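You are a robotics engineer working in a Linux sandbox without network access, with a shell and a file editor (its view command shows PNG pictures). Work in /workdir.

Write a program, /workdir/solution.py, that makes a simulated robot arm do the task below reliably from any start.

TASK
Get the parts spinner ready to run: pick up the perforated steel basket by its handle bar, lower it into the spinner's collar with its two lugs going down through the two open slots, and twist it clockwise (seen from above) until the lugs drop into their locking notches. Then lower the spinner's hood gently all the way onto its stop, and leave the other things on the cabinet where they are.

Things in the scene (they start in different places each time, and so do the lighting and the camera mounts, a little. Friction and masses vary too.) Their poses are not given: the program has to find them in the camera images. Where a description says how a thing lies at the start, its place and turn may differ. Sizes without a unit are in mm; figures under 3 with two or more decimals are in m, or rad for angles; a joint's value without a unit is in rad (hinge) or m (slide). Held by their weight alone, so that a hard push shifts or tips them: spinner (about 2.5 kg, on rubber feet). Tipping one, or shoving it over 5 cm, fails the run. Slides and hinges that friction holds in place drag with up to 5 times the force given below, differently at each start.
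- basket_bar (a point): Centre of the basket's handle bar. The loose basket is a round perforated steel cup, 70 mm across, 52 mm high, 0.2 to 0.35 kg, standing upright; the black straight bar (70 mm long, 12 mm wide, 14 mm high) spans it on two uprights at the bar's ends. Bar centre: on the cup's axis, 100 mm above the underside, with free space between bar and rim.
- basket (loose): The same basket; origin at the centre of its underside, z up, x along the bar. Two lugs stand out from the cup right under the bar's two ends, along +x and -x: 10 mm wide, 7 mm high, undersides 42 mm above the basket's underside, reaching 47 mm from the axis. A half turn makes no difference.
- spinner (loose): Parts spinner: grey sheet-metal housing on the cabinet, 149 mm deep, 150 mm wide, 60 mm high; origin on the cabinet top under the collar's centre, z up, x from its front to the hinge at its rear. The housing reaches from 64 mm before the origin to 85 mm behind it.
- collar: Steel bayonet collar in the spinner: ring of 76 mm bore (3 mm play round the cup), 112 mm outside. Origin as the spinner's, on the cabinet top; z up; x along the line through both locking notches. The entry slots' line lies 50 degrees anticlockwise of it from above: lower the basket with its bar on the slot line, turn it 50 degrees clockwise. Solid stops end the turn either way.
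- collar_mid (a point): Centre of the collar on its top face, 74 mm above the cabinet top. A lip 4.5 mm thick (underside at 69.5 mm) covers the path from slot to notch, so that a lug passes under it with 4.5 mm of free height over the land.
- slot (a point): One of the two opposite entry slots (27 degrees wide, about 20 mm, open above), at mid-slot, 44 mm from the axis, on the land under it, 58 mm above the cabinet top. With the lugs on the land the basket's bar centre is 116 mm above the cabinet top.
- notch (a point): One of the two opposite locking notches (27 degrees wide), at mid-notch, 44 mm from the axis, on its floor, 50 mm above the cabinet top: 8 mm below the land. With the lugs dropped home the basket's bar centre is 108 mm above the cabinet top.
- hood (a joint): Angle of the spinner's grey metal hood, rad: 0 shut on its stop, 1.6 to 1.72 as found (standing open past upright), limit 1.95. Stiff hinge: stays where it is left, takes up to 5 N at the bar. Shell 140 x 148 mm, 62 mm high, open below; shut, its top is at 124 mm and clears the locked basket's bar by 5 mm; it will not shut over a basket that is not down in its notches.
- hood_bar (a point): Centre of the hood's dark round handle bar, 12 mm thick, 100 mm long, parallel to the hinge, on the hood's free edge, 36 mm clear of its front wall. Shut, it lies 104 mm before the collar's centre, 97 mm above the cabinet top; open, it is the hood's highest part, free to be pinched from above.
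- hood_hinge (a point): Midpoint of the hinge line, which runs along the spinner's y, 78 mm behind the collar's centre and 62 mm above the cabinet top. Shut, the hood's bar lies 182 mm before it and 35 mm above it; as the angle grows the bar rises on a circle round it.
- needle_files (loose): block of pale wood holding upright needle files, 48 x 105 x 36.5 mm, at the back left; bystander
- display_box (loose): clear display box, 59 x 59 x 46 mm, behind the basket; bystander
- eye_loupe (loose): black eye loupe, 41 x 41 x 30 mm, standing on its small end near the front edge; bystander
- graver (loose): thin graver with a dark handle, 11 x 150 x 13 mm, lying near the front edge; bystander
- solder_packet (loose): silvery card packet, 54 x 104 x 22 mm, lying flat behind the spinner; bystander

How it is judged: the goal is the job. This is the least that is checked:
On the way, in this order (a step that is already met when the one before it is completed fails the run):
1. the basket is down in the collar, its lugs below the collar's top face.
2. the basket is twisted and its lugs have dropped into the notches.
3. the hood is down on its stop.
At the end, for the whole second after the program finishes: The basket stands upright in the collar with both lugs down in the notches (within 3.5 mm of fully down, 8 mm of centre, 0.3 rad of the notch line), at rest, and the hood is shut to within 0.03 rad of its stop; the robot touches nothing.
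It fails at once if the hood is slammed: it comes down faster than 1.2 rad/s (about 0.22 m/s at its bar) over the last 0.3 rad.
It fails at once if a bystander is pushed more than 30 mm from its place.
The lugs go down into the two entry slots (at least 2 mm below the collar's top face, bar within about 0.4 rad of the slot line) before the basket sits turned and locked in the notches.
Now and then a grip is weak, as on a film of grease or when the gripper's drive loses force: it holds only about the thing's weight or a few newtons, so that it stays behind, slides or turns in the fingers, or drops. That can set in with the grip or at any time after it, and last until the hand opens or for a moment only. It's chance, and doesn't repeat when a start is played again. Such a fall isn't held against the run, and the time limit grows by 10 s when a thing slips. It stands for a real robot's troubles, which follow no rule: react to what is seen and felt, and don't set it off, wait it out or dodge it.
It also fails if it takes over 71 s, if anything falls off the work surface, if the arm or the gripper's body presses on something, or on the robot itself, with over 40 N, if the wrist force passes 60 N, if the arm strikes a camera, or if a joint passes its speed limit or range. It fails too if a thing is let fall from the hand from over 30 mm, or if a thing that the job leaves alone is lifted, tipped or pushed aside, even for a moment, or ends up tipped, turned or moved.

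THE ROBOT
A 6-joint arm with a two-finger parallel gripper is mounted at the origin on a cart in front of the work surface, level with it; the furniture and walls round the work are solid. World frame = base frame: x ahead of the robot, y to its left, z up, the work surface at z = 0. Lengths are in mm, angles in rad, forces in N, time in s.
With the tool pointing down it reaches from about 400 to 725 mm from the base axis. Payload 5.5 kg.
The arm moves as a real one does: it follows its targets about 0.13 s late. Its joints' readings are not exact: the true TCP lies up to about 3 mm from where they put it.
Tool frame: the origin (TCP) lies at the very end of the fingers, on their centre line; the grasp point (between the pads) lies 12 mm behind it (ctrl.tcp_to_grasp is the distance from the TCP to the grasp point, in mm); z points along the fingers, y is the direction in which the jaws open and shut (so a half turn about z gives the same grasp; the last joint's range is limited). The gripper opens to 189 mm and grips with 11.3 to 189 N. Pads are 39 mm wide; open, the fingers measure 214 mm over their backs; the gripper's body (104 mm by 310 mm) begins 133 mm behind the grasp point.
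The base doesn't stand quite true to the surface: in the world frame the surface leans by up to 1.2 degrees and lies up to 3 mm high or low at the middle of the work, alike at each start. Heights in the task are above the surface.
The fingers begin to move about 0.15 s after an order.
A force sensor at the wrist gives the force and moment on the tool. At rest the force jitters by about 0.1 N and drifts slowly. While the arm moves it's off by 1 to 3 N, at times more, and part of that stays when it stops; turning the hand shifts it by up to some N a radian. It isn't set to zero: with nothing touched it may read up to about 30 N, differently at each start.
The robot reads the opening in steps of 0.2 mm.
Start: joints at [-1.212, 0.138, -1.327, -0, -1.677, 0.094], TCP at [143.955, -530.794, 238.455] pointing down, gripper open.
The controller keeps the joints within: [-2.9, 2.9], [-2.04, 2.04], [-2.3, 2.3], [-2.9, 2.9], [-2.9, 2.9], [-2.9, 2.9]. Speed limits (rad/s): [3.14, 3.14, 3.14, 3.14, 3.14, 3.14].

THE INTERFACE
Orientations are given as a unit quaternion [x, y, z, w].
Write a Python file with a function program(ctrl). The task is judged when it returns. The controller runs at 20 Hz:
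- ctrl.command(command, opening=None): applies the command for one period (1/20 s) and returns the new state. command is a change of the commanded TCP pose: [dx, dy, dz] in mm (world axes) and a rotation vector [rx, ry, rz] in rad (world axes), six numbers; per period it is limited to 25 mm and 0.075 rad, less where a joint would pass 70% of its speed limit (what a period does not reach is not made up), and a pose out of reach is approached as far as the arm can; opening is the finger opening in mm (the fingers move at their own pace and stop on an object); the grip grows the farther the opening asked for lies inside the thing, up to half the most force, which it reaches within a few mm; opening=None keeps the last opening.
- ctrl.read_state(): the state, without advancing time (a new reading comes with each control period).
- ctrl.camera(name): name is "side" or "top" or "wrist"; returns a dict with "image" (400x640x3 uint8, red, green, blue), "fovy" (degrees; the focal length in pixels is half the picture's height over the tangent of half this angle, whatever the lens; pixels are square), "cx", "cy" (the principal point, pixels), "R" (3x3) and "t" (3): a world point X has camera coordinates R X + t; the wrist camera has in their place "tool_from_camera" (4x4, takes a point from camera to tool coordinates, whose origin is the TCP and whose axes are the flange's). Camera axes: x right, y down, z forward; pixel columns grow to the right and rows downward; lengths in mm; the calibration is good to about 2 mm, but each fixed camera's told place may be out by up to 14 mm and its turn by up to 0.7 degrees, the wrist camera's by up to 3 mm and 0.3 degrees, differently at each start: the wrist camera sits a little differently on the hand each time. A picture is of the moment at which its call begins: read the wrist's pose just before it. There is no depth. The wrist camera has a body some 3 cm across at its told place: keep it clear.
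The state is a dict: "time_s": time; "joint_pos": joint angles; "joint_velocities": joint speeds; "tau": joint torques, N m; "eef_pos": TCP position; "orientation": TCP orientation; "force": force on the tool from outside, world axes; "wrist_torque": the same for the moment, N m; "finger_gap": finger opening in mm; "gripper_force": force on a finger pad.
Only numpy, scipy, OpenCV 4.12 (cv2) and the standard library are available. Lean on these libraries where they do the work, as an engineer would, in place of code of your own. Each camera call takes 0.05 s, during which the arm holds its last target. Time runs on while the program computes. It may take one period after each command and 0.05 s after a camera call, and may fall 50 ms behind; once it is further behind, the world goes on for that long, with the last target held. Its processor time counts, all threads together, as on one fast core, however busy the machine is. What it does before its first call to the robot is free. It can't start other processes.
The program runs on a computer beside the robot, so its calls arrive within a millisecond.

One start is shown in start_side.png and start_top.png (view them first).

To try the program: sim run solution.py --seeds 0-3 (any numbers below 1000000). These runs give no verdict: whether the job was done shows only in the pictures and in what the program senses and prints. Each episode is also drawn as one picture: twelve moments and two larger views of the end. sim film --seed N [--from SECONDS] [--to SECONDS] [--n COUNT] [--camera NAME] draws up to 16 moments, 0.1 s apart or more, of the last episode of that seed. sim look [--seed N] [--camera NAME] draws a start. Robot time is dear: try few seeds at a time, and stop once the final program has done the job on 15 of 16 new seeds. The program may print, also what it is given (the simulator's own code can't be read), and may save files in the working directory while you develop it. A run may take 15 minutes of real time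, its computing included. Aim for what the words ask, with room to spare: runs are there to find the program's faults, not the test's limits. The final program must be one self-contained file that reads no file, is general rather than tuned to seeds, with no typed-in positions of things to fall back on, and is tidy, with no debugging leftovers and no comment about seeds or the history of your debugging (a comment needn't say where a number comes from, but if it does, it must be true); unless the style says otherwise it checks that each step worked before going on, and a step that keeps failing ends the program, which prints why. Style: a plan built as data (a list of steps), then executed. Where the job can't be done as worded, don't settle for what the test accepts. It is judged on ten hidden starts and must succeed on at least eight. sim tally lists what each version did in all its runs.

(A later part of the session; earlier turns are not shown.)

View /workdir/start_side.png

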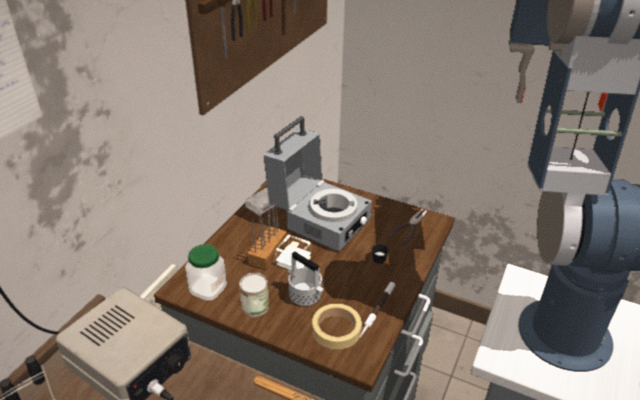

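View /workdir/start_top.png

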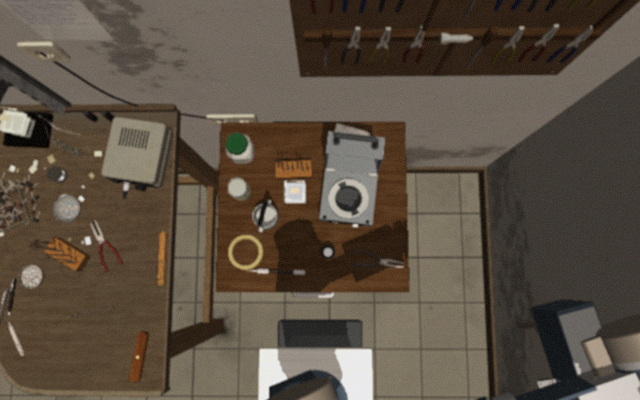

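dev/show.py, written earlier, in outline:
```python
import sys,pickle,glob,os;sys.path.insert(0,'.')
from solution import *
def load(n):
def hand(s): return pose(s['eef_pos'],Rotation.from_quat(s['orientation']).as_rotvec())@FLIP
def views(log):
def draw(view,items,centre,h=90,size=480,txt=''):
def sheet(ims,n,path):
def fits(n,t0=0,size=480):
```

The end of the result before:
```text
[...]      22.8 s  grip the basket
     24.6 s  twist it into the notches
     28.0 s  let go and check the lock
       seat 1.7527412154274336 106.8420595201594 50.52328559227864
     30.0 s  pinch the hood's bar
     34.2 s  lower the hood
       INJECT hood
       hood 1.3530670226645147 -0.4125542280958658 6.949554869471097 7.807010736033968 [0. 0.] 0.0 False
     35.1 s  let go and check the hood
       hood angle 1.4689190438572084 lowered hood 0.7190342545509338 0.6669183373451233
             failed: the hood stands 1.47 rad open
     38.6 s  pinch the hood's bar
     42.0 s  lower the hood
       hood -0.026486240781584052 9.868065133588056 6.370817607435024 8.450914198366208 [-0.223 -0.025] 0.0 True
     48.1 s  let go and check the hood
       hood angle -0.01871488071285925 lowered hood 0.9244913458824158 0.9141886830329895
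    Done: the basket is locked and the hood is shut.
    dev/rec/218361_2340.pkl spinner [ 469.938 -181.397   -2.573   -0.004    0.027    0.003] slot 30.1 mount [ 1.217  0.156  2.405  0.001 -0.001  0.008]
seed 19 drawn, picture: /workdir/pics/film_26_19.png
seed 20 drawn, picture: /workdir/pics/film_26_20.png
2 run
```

```bash
cd /workdir; python3 - <<'E'
import sys;sys.path.insert(0,'dev')
from show import *
for f in sorted(glob.glob('dev/rec/*.pkl')):
    log,F=pickle.load(open(f,'rb'));s0=log[0][1]
    S=[e[3] for e in log if e[0]=='cmd']
    first=max(np.linalg.norm(s['force']-s0['force']) for s in S if s['time_s']<3.7)
    R=[e[1] for i,e in enumerate(log[:-1]) if e[0]=='state' and e[1]['gripper_force']==0]
    A=np.vstack([np.c_[np.eye(3),hand(s)[:3,:3]] for s in R]+[.02*np.eye(6)[3:]]);y=np.concatenate([s['force'] for s in R]+[np.zeros(3)])
    x=np.linalg.lstsq(A,y,rcond=None)[0]
    res=lambda s:s['force']-x[:3]-hand(s)[:3,:3]@x[3:]
    mv=max(np.linalg.norm(res(s)) for s in S if s['gripper_force']==0 and s['finger_gap']>30)
    q=np.array([s['joint_pos'] for s in S])
    print(f[8:],'first move %.1f'%first,'b',x[3:],'rest res %.1f'%abs(A@x-y).max(),'moving res %.1f'%mv,'q',abs(q).max(0))
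E
```

```bash
cd /workdir; sed -n '/^# ---* the arm/,$p' solution.py
```

```text
216676_1659.pkl first move 11.0 b [-6.77  3.33  3.94] rest res 0.3 moving res 5.2 q [1.21 0.36 2.04 0.02 1.86 1.62]
217053_1760.pkl first move 9.8 b [-6.91  3.44  5.77] rest res 0.3 moving res 6.1 q [1.21 0.4  2.08 0.02 1.86 1.68]
217057_1759.pkl first move 10.3 b [4.8  1.91 4.43] rest res 0.5 moving res 5.7 q [1.21 0.2  1.91 0.06 1.86 1.33]
217171_1859.pkl first move 5.1 b [-0.94  1.1   0.77] rest res 0.4 moving res 5.5 q [1.21 0.22 1.84 0.06 1.87 1.37]
217175_1866.pkl first move 6.9 b [ 1.26 -3.42  2.58] rest res 0.5 moving res 6.2 q [1.21 0.23 1.9  0.04 1.86 1.55]
217177_1861.pkl first move 6.0 b [1.05 1.23 1.42] rest res 0.5 moving res 6.0 q [1.21 0.21 1.91 0.04 1.87 1.62]
217192_1862.pkl first move 7.7 b [-2.87 -0.21 16.17] rest res 0.4 moving res 7.6 q [1.21 0.4  2.01 0.01 1.86 1.53]
217222_1892.pkl first move 6.1 b [-3.32  2.71 -3.7 ] rest res 0.5 moving res 5.2 q [1.21 0.35 2.03 0.01 1.86 1.44]
217227_1900.pkl first move 5.6 b [-0.46  2.74 -1.72] rest res 0.3 moving res 5.3 q [1.21 0.37 2.04 0.02 1.86 1.54]
217395_2024.pkl first move 5.4 b [-0.83 -2.08 -1.86] rest res 0.4 moving res 6.7 q [1.21 0.19 1.9  0.04 1.87 1.64]
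217397_2021.pkl first move 9.4 b [ 3.83 -4.42  0.5 ] rest res 0.3 moving res 5.8 q [1.21 0.36 1.99 0.02 1.86 1.32]
217400_2022.pkl first move 8.0 b [1.51 2.5  1.23] rest res 0.3 moving res 5.2 q [1.21 0.27 1.84 0.09 1.88 1.42]
217422_2026.pkl first move 6.3 b [ 1.85 -0.79  4.51] rest res 0.4 moving res 6.3 q [1.21 0.27 1.98 0.02 1.87 1.71]
217456_2058.pkl first move 6.1 b [-0.14 -1.58  0.6 ] rest res 0.5 moving res 5.8 q [1.21 0.21 1.85 0.05 1.87 1.58]
217461_2062.pkl first move 6.4 b [-1.08 -2.96  3.02] rest res 0.3 moving res 5.5 q [1.21 0.23 1.85 0.05 1.88 1.46]
217462_2076.pkl first move 5.6 b [ 0.4  -0.47 -0.55] rest res 0.2 moving res 5.8 q [1.21 0.23 1.84 0.1  1.88 1.34]
217487_2084.pkl first move 5.3 b [-1.87  1.69  0.46] rest res 0.4 moving res 5.1 q [1.21 0.22 1.86 0.06 1.88 1.74]
217620_2167.pkl first move 7.5 b [ 3.52 -0.69  7.3 ] rest res 0.4 moving res 5.8 q [1.21 0.3  1.75 0.02 1.89 1.02]
217690_2190.pkl first move 6.8 b [-2.2   0.28  9.14] rest res 0.5 moving res 6.6 q [1.21 0.48 1.77 0.02 1.94 1.45]
217784_2212.pkl first move 6.8 b [ -1.86  -2.1  -12.49] rest res 0.4 moving res 6.7 q [1.21 0.23 1.62 0.01 1.88 0.68]
217910_2234.pkl first move 5.3 b [-1.    0.82  1.27] rest res 0.5 moving res 5.6 q [1.21 0.28 1.99 0.01 1.86 1.64]
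218230_2317.pkl first move 5.6 b [-1.69 -2.02 -3.51] rest res 0.5 moving res 7.2 q [1.21 0.36 1.86 0.07 1.88 1.63]
218361_2340.pkl first move 6.9 b [-5.69  0.24  0.04] rest res 0.4 moving res 7.1 q [1.21 0.41 1.99 0.04 1.86 1.36]
218363_2339.pkl first move 5.0 b [-0.87  0.73 -1.03] rest res 0.5 moving res 6.6 q [1.21 0.36 1.99 0.09 1.87 1.64]
```

```text
# ------------------------------------------------------------------ the arm

class Arm:
    """Moves the hand (origin at the TCP, z up when the fingers point down) and feels force."""

    def __init__(self, ctrl):
        self.ctrl = ctrl
        self.state = ctrl.read_state()
        self.goal = self.hand
        self.rests = []             # (hand rotation, force reading) with nothing touched
        self.note_rest()

    @property
    def hand(self):
        turn = Rotation.from_quat(self.state["orientation"]).as_rotvec()
        return pose(self.state["eef_pos"], turn) @ FLIP

    @property
    def gap(self):
        return self.state["finger_gap"]

    def note_rest(self):
        """Learn the part of the force sensor's offset that turns with the hand, and tare."""
        self.rests.append((self.hand[:3, :3], self.state["force"]))
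        rows = np.vstack([np.c_[np.eye(3), R] for R, _ in self.rests] + [0.02 * np.eye(6)[3:]])
        readings = np.concatenate([force for _, force in self.rests] + [np.zeros(3)])
        self.turning_offset = np.linalg.lstsq(rows, readings, rcond=None)[0][3:]
        self.tare()

    def tare(self):
        self.fixed_offset = self.state["force"] - self.hand[:3, :3] @ self.turning_offset

    @property
    def force(self):
        return self.state["force"] - self.fixed_offset - self.hand[:3, :3] @ self.turning_offset

    def step(self, goal, opening=None):
        change = np.r_[goal[:3, 3] - self.goal[:3, 3], vector_of(goal @ inv(self.goal))[3:]]
        self.state = self.ctrl.command(change, opening)
        self.goal = goal

    def hold(self, seconds, opening=None):
        for _ in range(round(seconds / PERIOD)):
            self.step(self.goal, opening)

    def settle(self):
        for _ in range(20):
            self.step(self.goal)
            if np.abs(self.state["joint_velocities"]).max() < 0.008:
                break

    def halt(self):
        """Stop where the hand is, giving up the distance by which it lags its target."""
        self.step(pose(self.hand[:3, 3] - self.goal[:3, 3]) @ self.goal)

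    def path(self, waypoints, speed, spin, ramp):
        """One pose per period through the waypoints, with ramps and rounded corners."""
        knots = np.array([vector_of(T) for T in [self.goal, *waypoints]])
        legs = np.diff(knots, axis=0)
        times = np.cumsum(np.r_[0, np.maximum(np.linalg.norm(legs[:, :3], axis=1) / speed,
                                              np.linalg.norm(legs[:, 3:], axis=1) / spin) + 1e-6])
        ticks = np.arange(PERIOD - ramp / 2, times[-1] + ramp / 2 + PERIOD, PERIOD)
        samples = np.column_stack([np.interp(ticks, times, column) for column in knots.T])
        samples = uniform_filter1d(samples, 2 * round(ramp / 2 / PERIOD) + 1, axis=0, mode="nearest")
        return [pose(v[:3], v[3:]) for v in samples[:-1]] + [waypoints[-1]]

    def move(self, *waypoints, speed=280.0, spin=1.2, opening=None, guard=20.0):
        """Move through free space and come to rest; fails on meeting anything."""
        for goal in self.path(waypoints, speed, spin, ramp=0.3):
            self.step(goal, opening)
            if np.linalg.norm(self.force) > guard:
                self.halt()
                raise StepFailed("the hand met something on its way")
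        self.settle()
        miss = vector_of(inv(self.goal) @ self.hand)
        if np.linalg.norm(miss[:3]) > 10 or np.linalg.norm(miss[3:]) > 0.04:
            self.goal = self.hand
            raise StepFailed("the arm did not reach its target")

    def give_way(self, axes, low=-4.0, high=4.0):
        """The shifts along the unit axes that relieve any force outside the allowed band."""
        load = axes @ self.force
        return np.clip(0.03 * (load - np.clip(load, low, high)), -0.4, 0.4)

    def lower(self, axis, stages, touch=4.5):
        """Go down along `axis` by (distance, speed) stages, yielding sideways.

        Returns True if a contact stopped the hand.
        """
        strides = []
        for distance, speed in stages:
            count = int(np.ceil(distance / (speed * PERIOD)))
            strides += [distance / count for _ in range(count)]
        level = np.eye(3)[:2]
        for stride in strides + [0.0] * 4:
            self.step(pose(self.give_way(level) @ level - axis * stride) @ self.goal)
            if self.force @ axis > touch:
                self.halt()
                return True
        return False

    def set_fingers(self, opening):
        """Open or shut the fingers and wait until they stop."""
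        self.hold(0.25, opening)
        for _ in range(40):
            before = self.gap
            self.step(self.goal)
            if abs(self.gap - before) < 0.3:
                break

    def look(self, mount_error):
        self.state = self.ctrl.read_state()
        return View(self.ctrl.camera("wrist"), self.hand, self.gap, mount_error)


# ------------------------------------------------------------------ the job

# Prior deviations for Scene.refine: x, y, z, then the turns about them.
MOUNT = (2, 2, 2, 0.004, 0.004, 0.004)
PADS = (0.3, 0.3, 0, 0.002, 0.002, 0.01)
STANDING = (10, 10, 4, 0.012, 0.012, 0.1)
PERCHED = (10, 10, 15, 0, 0.1, 0.1)
SEATED = (2, 2, 3, 0.01, 0.01, 0.1)
SHIFTED = (1.5, 1.5, 0, 0, 0, 0.01)
IN_HAND = (3, 0.5, 4, 0.005, 0.05, 0.01)
SLID = (1, 0.5, 4, 0, 0, 0)
ABOUT_Y = (0, 0, 0, 0, 0.1, 0)
ABOUT_Z = (0, 0, 0, 0, 0, 0.1)

HALF_TURN = np.arange(-np.pi / 2, np.pi / 2, 0.1)
SEEN = 0.5                      # least outline score of a thing that is where it is expected
FOUND = 0.75                    # the same, when it was searched for far and wide
ROUND_COLLAR = [Shape([arc(56, COLLAR_TOP)], "bright"), Shape([arc(38, COLLAR_TOP)], "dark")]

ON_CABINET, ON_SPINNER = "on the cabinet", "on top of the spinner"
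ON_LAND, LOCKED = "in the collar, not locked", "locked"


class Job:
    """The actions that the plan is made of. Each raises StepFailed unless it worked."""

    def __init__(self, ctrl):
        self.ctrl = ctrl
        self.arm = Arm(ctrl)
        self.scene = Scene()
        self.survey_pose = None
        self.overview = None        # the last picture from there
        self.sightings = []         # what the present estimate rests on
        self.basket_is = ON_CABINET
        self.held = None            # the basket's pose in the hand
        self.picked_at = None       # the hand's pose where it took the basket off the cabinet
        self.lean_per_angle = 0.0   # how far the hand leans back per rad of the hood
        self.drags = [0.0]          # forces it took to move the hood
        self.stop_felt = False

    def look(self):
        return self.arm.look(self.scene.frames["mount"])

    def in_collar(self, height, turned=0.0):
        """The basket's pose on the collar's axis, turned clockwise from the slot line."""
        return self.scene.pose("collar") @ up(height) @ turn_z(-turned)

    def from_collar(self, basket):
        """The bar's distance from the collar's axis, its height, and its clockwise turn."""
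        T = inv(self.scene.pose("collar")) @ basket
        return np.hypot(*T[:2, 3]), T[2, 3], wrap_half(-yaw_of(T))

    def raised_to(self, height):
        return up(max(height - self.arm.goal[2, 3], 0)) @ self.arm.goal

    def round_hood(self, here, there):
        """Waypoints from one hand pose to another that keep in front of the open hood."""
        spinner = self.scene.pose("housing")
        ends = [vector_of(inv(spinner) @ T) for T in (here, there)]
        behind = max(ends, key=lambda v: v[0])
        if behind[0] < 15:
            return [there]
        turn = (ends[0][3:] + ends[1][3:]) / 2
        return [spinner @ pose((0, behind[1], max(ends[0][2], ends[1][2])), turn), there]

    # -- finding things

    def find_roughly(self):
        view, frames = View(self.ctrl.camera("top")), self.scene.frames
        middle, reach = pose((560, 0, 0)), (220, 300)       # what the arm can reach ahead of it
        score, frames["spinner"] = view.search(
            SHAPES["housing"] + ROUND_COLLAR,
            [middle @ turn_z(a) for a in np.arange(-0.6, 0.61, 0.15)], reach, 5)
        require(score > 0.35, "the top camera does not show the spinner")
        score, frames["basket"] = view.search(
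            SHAPES["basket"], [middle @ up(BAR_STANDING) @ turn_z(a) for a in HALF_TURN[::2]],
            reach, 4)
        require(score > SEEN, "the top camera does not show the basket")
        x, y = frames["spinner"][:2, 3]
        self.survey_pose = pose((x, (y + frames["basket"][1, 3]) / 2, SURVEY_Z))

    def survey(self):
        """From high above: calibrate the wrist camera on the pads, place spinner and hood."""
        arm, scene = self.arm, self.scene
        spinner, above, risen = scene.pose("housing"), self.survey_pose, self.raised_to(SURVEY_Z)
        halfway = (vector_of(risen) + vector_of(above)) / 2         # on an arc round the base
        radius = (np.hypot(*risen[:2, 3]) + np.hypot(*above[:2, 3])) / 2
        halfway[:2] *= radius / np.hypot(*halfway[:2])
        arm.move(risen, pose(halfway[:3], halfway[3:]), above, speed=330)
        arm.set_fingers(189)
        arm.note_rest()

        view = self.look()
        scene.refine([(view, "pads")], (7, 3, 2), mount=MOUNT)
        _, spinner = view.search(SHAPES["housing"] + ROUND_COLLAR[:1],
                                 [spinner @ turn_z(a) for a in np.arange(-0.15, 0.16, 0.05)], 40, 2)
        scene.frames["spinner"] = spinner
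        if self.picked_at is None:
            _, collar = view.search(SHAPES["collar"], [spinner @ turn_z(a) for a in HALF_TURN], 4, 2)
            scene.frames["slots"] = turn_z(yaw_of(inv(spinner) @ collar))
        self.find_hood(view, ["hood"], np.arange(1.4, 1.95, 0.01))
        self.overview, self.sightings = view, [(view, "pads")]
        self.add_sightings(view, "housing", "collar", "hood")

    def find_hood(self, view, things, angles):
        """Set the hood's angle to the best match. Returns its score and the thing that matched."""
        hinge = self.scene.pose("housing") @ pose(HINGE)
        poses = [hinge @ turn_y(a) for a in angles]
        score, hood, thing = max(((*view.search(SHAPES[thing], poses), thing) for thing in things),
                                 key=itemgetter(0))
        self.scene.frames["hinge"] = inv(hinge) @ hood
        return score, thing

    def add_sightings(self, view, *things):
        """Refit everything to all the pictures so far; the first thing must show in this one."""
        self.sightings += [(view, thing) for thing in things]
        self.scene.refine(self.sightings, (5, 3, 2), mount=MOUNT, pads=PADS, spinner=STANDING,
                          slots=ABOUT_Z, hinge=ABOUT_Y,
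                          basket=STANDING if self.basket_is == ON_CABINET else PERCHED)
        require(self.scene.score(view, things[0]) > SEEN, f"the {things[0]} is not where expected")

    def find_basket(self):
        """Search the overview: where the basket last stood, all over the cabinet, on the spinner."""
        view, spinner = self.overview, self.scene.pose("housing")
        last = self.scene.pose("basket") if self.picked_at is None else self.picked_at
        searches = [(ON_CABINET, "basket", last, [BAR_STANDING], 40),
                    (ON_CABINET, "basket", view.hand, [BAR_STANDING], (190, 250)),
                    (ON_SPINNER, "basket's bar", spinner, [BAR_ON_LAND, 140, 165], (70, 90))]
        for place, thing, near, heights, reach in searches:
            x, y = (inv(spinner) @ near)[:2, 3]
            poses = [spinner @ pose((x, y, z), (0, 0, a)) for z in heights for a in HALF_TURN]
            _, rough = view.search(SHAPES[thing], poses, reach, 2 if np.max(reach) < 100 else 3)
            score, basket = view.search(
                SHAPES[thing], [rough @ turn_z(a) for a in np.arange(-0.09, 0.1, 0.03)], 3, 1)
            print("   table score", place, score)
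            if score > FOUND:
                self.basket_is = place
                self.set_basket(basket)
                self.add_sightings(view, thing)
                return
        raise StepFailed("the basket is not standing anywhere in sight; it may have fallen over")

    def set_basket(self, T):
        """Of the basket's two equal poses, keep the one that is nearest the slot line."""
        turn = yaw_of(inv(self.scene.pose("collar")) @ T)
        self.scene.frames["basket"] = T @ turn_z(wrap_half(turn) - turn)

    def measure_collar(self):
        self.arm.move(self.in_collar(LOOK_Z) @ pose((-25, 0, 0)), opening=150)
        self.arm.note_rest()
        self.add_sightings(self.look(), "collar", "housing", "basket")

    def measure_basket(self):
        arm, basket = self.arm, self.scene.pose("basket")
        over = pose(basket[:3, 3] + (0, 0, LOOK_Z - BAR_STANDING), (0, 0, yaw_of(basket)))
        arm.move(*self.round_hood(arm.goal, over), opening=90)
        arm.note_rest()
        view = self.look()
        if self.basket_is == ON_CABINET:
            self.add_sightings(view, "basket", "collar", "housing")
            return
        # Its height is still open: slide the bar along the line of sight of the overview.
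        ray = basket[:3, 3] - self.overview.told[:3, 3]
        poses = [pose(ray * dz / ray[2]) @ basket for dz in range(-40, 41, 4)]
        self.scene.frames["basket"] = view.search(SHAPES["basket's bar"], poses, 3, 1.5)[1]
        self.add_sightings(view, "basket's bar", "housing")
        self.note_seat()

    def note_seat(self):
        """Tell from the basket's measured pose how it sits in the spinner."""
        offset, height, turned = self.from_collar(self.scene.pose("basket"))
        print("   seat", offset, height, np.degrees(turned))
        if offset > 8 or height > (BAR_ON_LAND + BAR_LUGS_ON_COLLAR) / 2:
            self.basket_is = ON_SPINNER
        elif abs(turned - TWIST) < 0.15 and height < (BAR_ON_LAND + BAR_LOCKED) / 2:
            self.basket_is = LOCKED
        else:
            self.basket_is = ON_LAND

    # -- the basket

    def grip_depth(self, basket):
        """How far the fingertips reach past the bar: less if the body comes over the hood's bar."""
        rod = apply(inv(basket) @ self.scene.pose("hood"), HOOD_ROD)
        low, high = HAND_BODY.min(0)[:2], HAND_BODY.max(0)[:2]
        outside = np.maximum(low - rod[:, :2], rod[:, :2] - high).max(1)
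        return 20.0 if outside.min() > 10 else 8.0

    @property
    def has_bar(self):
        return abs(self.arm.gap - BAR_WIDTH) < 3

    def grip_basket(self):
        arm, basket, spinner = self.arm, self.scene.pose("basket"), self.scene.pose("housing")
        relative = inv(spinner) @ basket
        upright = spinner @ pose(relative[:3, 3], (0, 0, yaw_of(relative)))
        depth = min(self.grip_depth(T) for T in (upright, self.in_collar(BAR_ON_LAND)))
        arm.move(upright @ up(35), upright @ up(-depth), speed=120, opening=44, guard=10)
        arm.note_rest()
        arm.set_fingers(0)
        require(self.has_bar, f"the fingers shut to {arm.gap:.0f} mm, not on the bar")
        self.held = inv(arm.hand) @ basket
        self.held[1, 3] = 0.0       # the fingers centre the bar
        if self.basket_is == ON_CABINET:
            self.picked_at = arm.goal

    def measure_hold(self, view, thing, spread, swings=(0,)):
        """The basket's pose in the hand as the view shows it, and how far it has moved there."""
        require(self.has_bar, "the basket has left the fingers")
        poses = [view.hand @ up(-slide) @ self.held @ turn_y(swing)
                 for slide in range(0, 27, 2) for swing in swings]
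        self.scene.frames["basket"] = view.search(SHAPES[thing], poses, 2, 1)[1]
        self.scene.refine([(view, thing)], (3, 2), basket=spread)
        require(self.scene.score(view, thing) > SEEN, "the basket does not show in the hand")
        held = inv(view.hand) @ self.scene.pose("basket")
        moved = vector_of(inv(self.held) @ held)
        print("   held", np.round(vector_of(held), 3), np.round(moved, 3), self.scene.score(view, thing))
        return held, np.linalg.norm(moved[:3]) + 50 * np.linalg.norm(moved[3:])

    def lift_basket(self):
        """Raise the basket a little, where a fall does no harm, and see that it came along."""
        self.arm.move(up(14) @ self.arm.goal, speed=80)
        self.held, moved = self.measure_hold(self.look(), "basket", IN_HAND)
        require(moved < 6, "the basket slides in the fingers")

    def carry_basket(self):
        """Carry it high enough to clear the collar even if it slides, then see if it did."""
        arm = self.arm
        hover = self.in_collar(BAR_CUP_ON_COLLAR + 22) @ inv(self.held)
        risen = self.raised_to(hover[2, 3])
        arm.move(risen, *self.round_hood(risen, hover), speed=250, spin=1.4)
        view = self.look()
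        _, moved = self.measure_hold(view, "basket's bar", SLID)
        if moved > 3.5 or self.basket_is == ON_SPINNER:
            self.held, _ = self.measure_hold(view, "basket over metal", IN_HAND,
                                             swings=np.arange(-0.24, 0.25, 0.03))
            require(tilt_of(self.held) < 0.2, "the basket has swung round in the fingers")

    def insert_basket(self):
        """Lower the basket onto the land, slowly wherever it might meet the collar."""
        arm = self.arm
        height = BAR_CUP_ON_COLLAR + 7
        arm.move(self.in_collar(height) @ inv(self.held), speed=70, guard=12)
        arm.tare()
        stages = []
        for level, speed in ((BAR_CUP_ON_COLLAR - 5, 12), (BAR_LUGS_ON_COLLAR + 6, 50),
                             (BAR_LUGS_ON_COLLAR - 4, 12), (BAR_ON_LAND + 4, 25),
                             (BAR_ON_LAND - 7, 7)):
            stages.append((height - level, speed))
            height = level
        touched = arm.lower(self.scene.pose("collar")[:3, 2], stages)
        height = self.from_collar(arm.hand @ self.held)[1]
        print("   land at", height, touched)
        require(self.has_bar, "the basket has left the fingers")
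        require(height < BAR_ON_LAND + 8, "the basket caught on the collar")
        require(touched, "the land was not felt under the lugs")
        self.basket_is = ON_LAND

    def twist_basket(self):
        """Turn the bar between slack fingers: the lugs ride on the land and drop by their weight."""
        arm = self.arm
        turn = TWIST - self.from_collar(arm.hand @ self.held)[2]
        end = arm.goal @ self.held @ turn_z(-turn) @ inv(self.held)
        arm.set_fingers(BAR_WIDTH + 1.2)
        arm.tare()
        torques = deque(maxlen=5)   # the reading drifts as the hand turns: watch for a jump
        for goal in arm.path([end], speed=50, spin=0.45, ramp=0.4):
            arm.step(goal)
            torques.append(arm.state["wrist_torque"][2])
            if torques[-1] - torques[0] > 0.35 or np.linalg.norm(arm.force) > 15:
                arm.step(arm.hand)
                break
        arm.hold(0.5)
        left = TWIST - self.from_collar(arm.hand @ self.held)[2]
        require(left < 0.1, f"the basket stuck {np.degrees(left):.0f} degrees short of the notches")
        arm.set_fingers(BAR_WIDTH - 1)      # a light pinch centres the lugs over the notches

    def let_go(self):
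        self.arm.set_fingers(44)
        self.arm.tare()
        self.held = None

    def confirm_lock(self):
        arm, scene, thing = self.arm, self.scene, "basket in collar"
        self.let_go()
        arm.move(self.raised_to(LOOK_Z))
        arm.set_fingers(150)
        arm.note_rest()
        view = self.look()
        scene.refine([(view, "housing"), (view, "collar")], (4, 2), spinner=SHIFTED)
        seats = [self.in_collar(BAR_ON_LAND, a) for a in np.arange(-0.1, TWIST + 0.1, 0.05)]
        seats += [self.in_collar(BAR_LOCKED, TWIST + a) for a in np.arange(-0.1, 0.11, 0.05)]
        scene.frames["basket"] = view.search(SHAPES[thing], seats, 4, 1)[1]
        scene.refine([(view, thing)], (3, 2), basket=SEATED)
        require(scene.score(view, thing) > SEEN, "the basket does not show in the collar")
        self.note_seat()
        require(self.basket_is == LOCKED, f"the basket is {self.basket_is}")

    def put_basket_down(self):
        """After a failure: leave a basket that is well into the bore there, else take it back."""
        arm, home = self.arm, self.picked_at
        if self.held is not None and self.has_bar:
            offset, height, _ = self.from_collar(arm.hand @ self.held)
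            if offset > 8 or height > BAR_LUGS_ON_COLLAR + 10:
                arm.tare()
                if np.linalg.norm((arm.goal - home)[:2, 3]) > 10:
                    risen = self.raised_to(home[2, 3] + COLLAR_TOP + 25)
                    back = up(risen[2, 3] - home[2, 3]) @ home
                    arm.move(risen, *self.round_hood(risen, back), speed=250, guard=35)
                if arm.goal[2, 3] > home[2, 3] + 28:
                    arm.move(up(28) @ home, speed=200)
                arm.lower(np.array([0, 0, 1.0]), [(arm.goal[2, 3] - home[2, 3], 15)])
        self.let_go()

    # -- the hood

    def on_hood_bar(self, angle):
        """The hand's pose that pinches the hood's bar. The bar rolls a little along the pads."""
        bar = pose(apply(pose(HINGE) @ turn_y(angle), HOOD_BAR))
        lean = turn_y(-self.lean_per_angle * max(angle, 0))
        return self.scene.pose("housing") @ bar @ lean @ turn_z(-np.pi / 2) @ up(-22)

    def pinch_hood(self):
        arm, scene = self.arm, self.scene
        for self.lean_per_angle in np.arange(0, 0.5, 0.025):
            above = self.on_hood_bar(scene.hood_angle) @ up(55)
            if apply(above, HAND_BODY)[:, 0].max() < HAND_MAX_X:
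                break
        arm.move(self.raised_to(above[2, 3] + 10), up(10) @ above, above, opening=60)
        arm.note_rest()
        if scene.hood_angle > 1.3:
            a0 = scene.hood_angle
            scene.refine([(self.look(), "hood")], (3, 2), hinge=(0, 0, 0, 0, 0.01, 0))
            print("   hood refit", a0, scene.hood_angle)
        arm.move(self.on_hood_bar(scene.hood_angle), speed=90, opening=36, guard=10)
        arm.note_rest()
        arm.set_fingers(BAR_WIDTH + 7)
        arm.set_fingers(BAR_WIDTH - 1.3)
        require(self.has_bar and arm.state["gripper_force"] > 1, "the fingers missed the hood's bar")

    def lower_hood(self):
        """Lead the bar round the hinge, ever more slowly, until the stop is felt."""
        arm, angle = self.arm, self.scene.hood_angle
        rate, yielded = 0.0, np.zeros(2)
        self.stop_felt = False
        while angle > -0.06 and not self.stop_felt:
            rate = min(rate + 0.04, np.interp(angle, (0.05, 0.3, 0.6), (0.045, 0.35, 0.5)))
            angle -= rate * PERIOD
            R = (self.scene.pose("housing") @ turn_y(angle))[:3, :3]
            axes = np.array([R @ HOOD_BAR / np.linalg.norm(HOOD_BAR), R[:, 1]])
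            # While the hood is high, pressing toward the hinge keeps the spinner on its feet.
            pressing = np.interp(angle, (0.5, 1.0), (5, 25))
            yielded += arm.give_way(axes, high=(pressing, 4))
            arm.step(pose(yielded @ axes) @ self.on_hood_bar(angle))
            drag = arm.force @ np.cross(axes[1], axes[0])
            if angle > 0.08:
                self.drags.append(drag)
            else:
                self.stop_felt = drag > np.median(self.drags[-20:]) + 4
            if np.linalg.norm(arm.force) > 40 or arm.state["gripper_force"] < 1:
                break
        arm.halt()
        self.scene.frames["hinge"] = turn_y(angle)
        print("   hood", angle, drag, np.median(self.drags), max(self.drags), yielded, self.lean_per_angle, self.stop_felt)

    def confirm_hood(self):
        """Let go, back off, and measure the hood's angle from in front of it."""
        arm, scene = self.arm, self.scene
        arm.set_fingers(34)
        arm.tare()
        arm.move(arm.goal @ up(45), speed=150)
        place = (-130, 20, 220) if scene.hood_angle < 0.3 else (-40, 20, 310)
        viewpoint = scene.pose("housing") @ pose(place, (0, 0, -np.pi / 2))
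        arm.move(self.raised_to(viewpoint[2, 3]), viewpoint)
        arm.set_fingers(150)
        view = self.look()
        score, thing = self.find_hood(view, ["hood", "lowered hood"], np.arange(-0.02, 1.9, 0.02))
        scene.refine([(view, thing), (view, "housing under hood")], (3, 2),
                     hinge=ABOUT_Y, spinner=SHIFTED)
        print("   hood angle", scene.hood_angle, thing, score, scene.score(view, thing))
        require(scene.hood_angle < (0.02 if self.stop_felt else 0.0),
                f"the hood stands {scene.hood_angle:.2f} rad open")


# ------------------------------------------------------------------ the plan

# A step runs only while the basket is in one of the states under `when`. If it fails, `recover`
# is run and the plan goes on from the step named under `resume` (by default, the same step).
OUTSIDE = (ON_CABINET, ON_SPINNER)
Step = namedtuple("Step", "name action when recover resume",
                  defaults=[(*OUTSIDE, ON_LAND, LOCKED), None, None])

START_OVER = dict(recover=Job.put_basket_down, resume="survey from above")

PLAN = [
    Step("find the spinner and the basket", Job.find_roughly),
    Step("survey from above", Job.survey),
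    Step("find the basket", Job.find_basket, **START_OVER),
    Step("measure the collar", Job.measure_collar, (ON_CABINET,), **START_OVER),
    Step("measure the basket", Job.measure_basket, **START_OVER),
    Step("grip the basket", Job.grip_basket, (*OUTSIDE, ON_LAND), **START_OVER),
    Step("lift the basket", Job.lift_basket, (ON_CABINET,), **START_OVER),
    Step("carry it over the collar", Job.carry_basket, OUTSIDE, **START_OVER),
    Step("lower it through the slots", Job.insert_basket, OUTSIDE, **START_OVER),
    Step("twist it into the notches", Job.twist_basket, (ON_LAND,), **START_OVER),
    Step("let go and check the lock", Job.confirm_lock, (ON_LAND,), **START_OVER),
    Step("pinch the hood's bar", Job.pinch_hood, resume="let go and check the hood"),
    Step("lower the hood", Job.lower_hood),
    Step("let go and check the hood", Job.confirm_hood, resume="pinch the hood's bar"),
]
MAX_FAILURES = 3


def program(ctrl):
    job, failures, index = Job(ctrl), Counter(), 0
    names = [step.name for step in PLAN]
    while index < len(PLAN):
        step = PLAN[index]
        index += 1
        if job.basket_is not in step.when:
            continue
        print(f"{job.arm.state['time_s']:5.1f} s  {step.name}")
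        try:
            step.action(job)
        except StepFailed as failure:
            print(f"         failed: {failure}")
            failures[step.name] += 1
            if failures[step.name] >= MAX_FAILURES:
                print(f"Stopped: '{step.name}' keeps failing.")
                return
            try:
                if step.recover:
                    step.recover(job)
            except StepFailed as failure:
                print(f"Stopped: could not recover: {failure}.")
                return
            index = names.index(step.resume or step.name)
    print("Done: the basket is locked and the hood is shut.")
```

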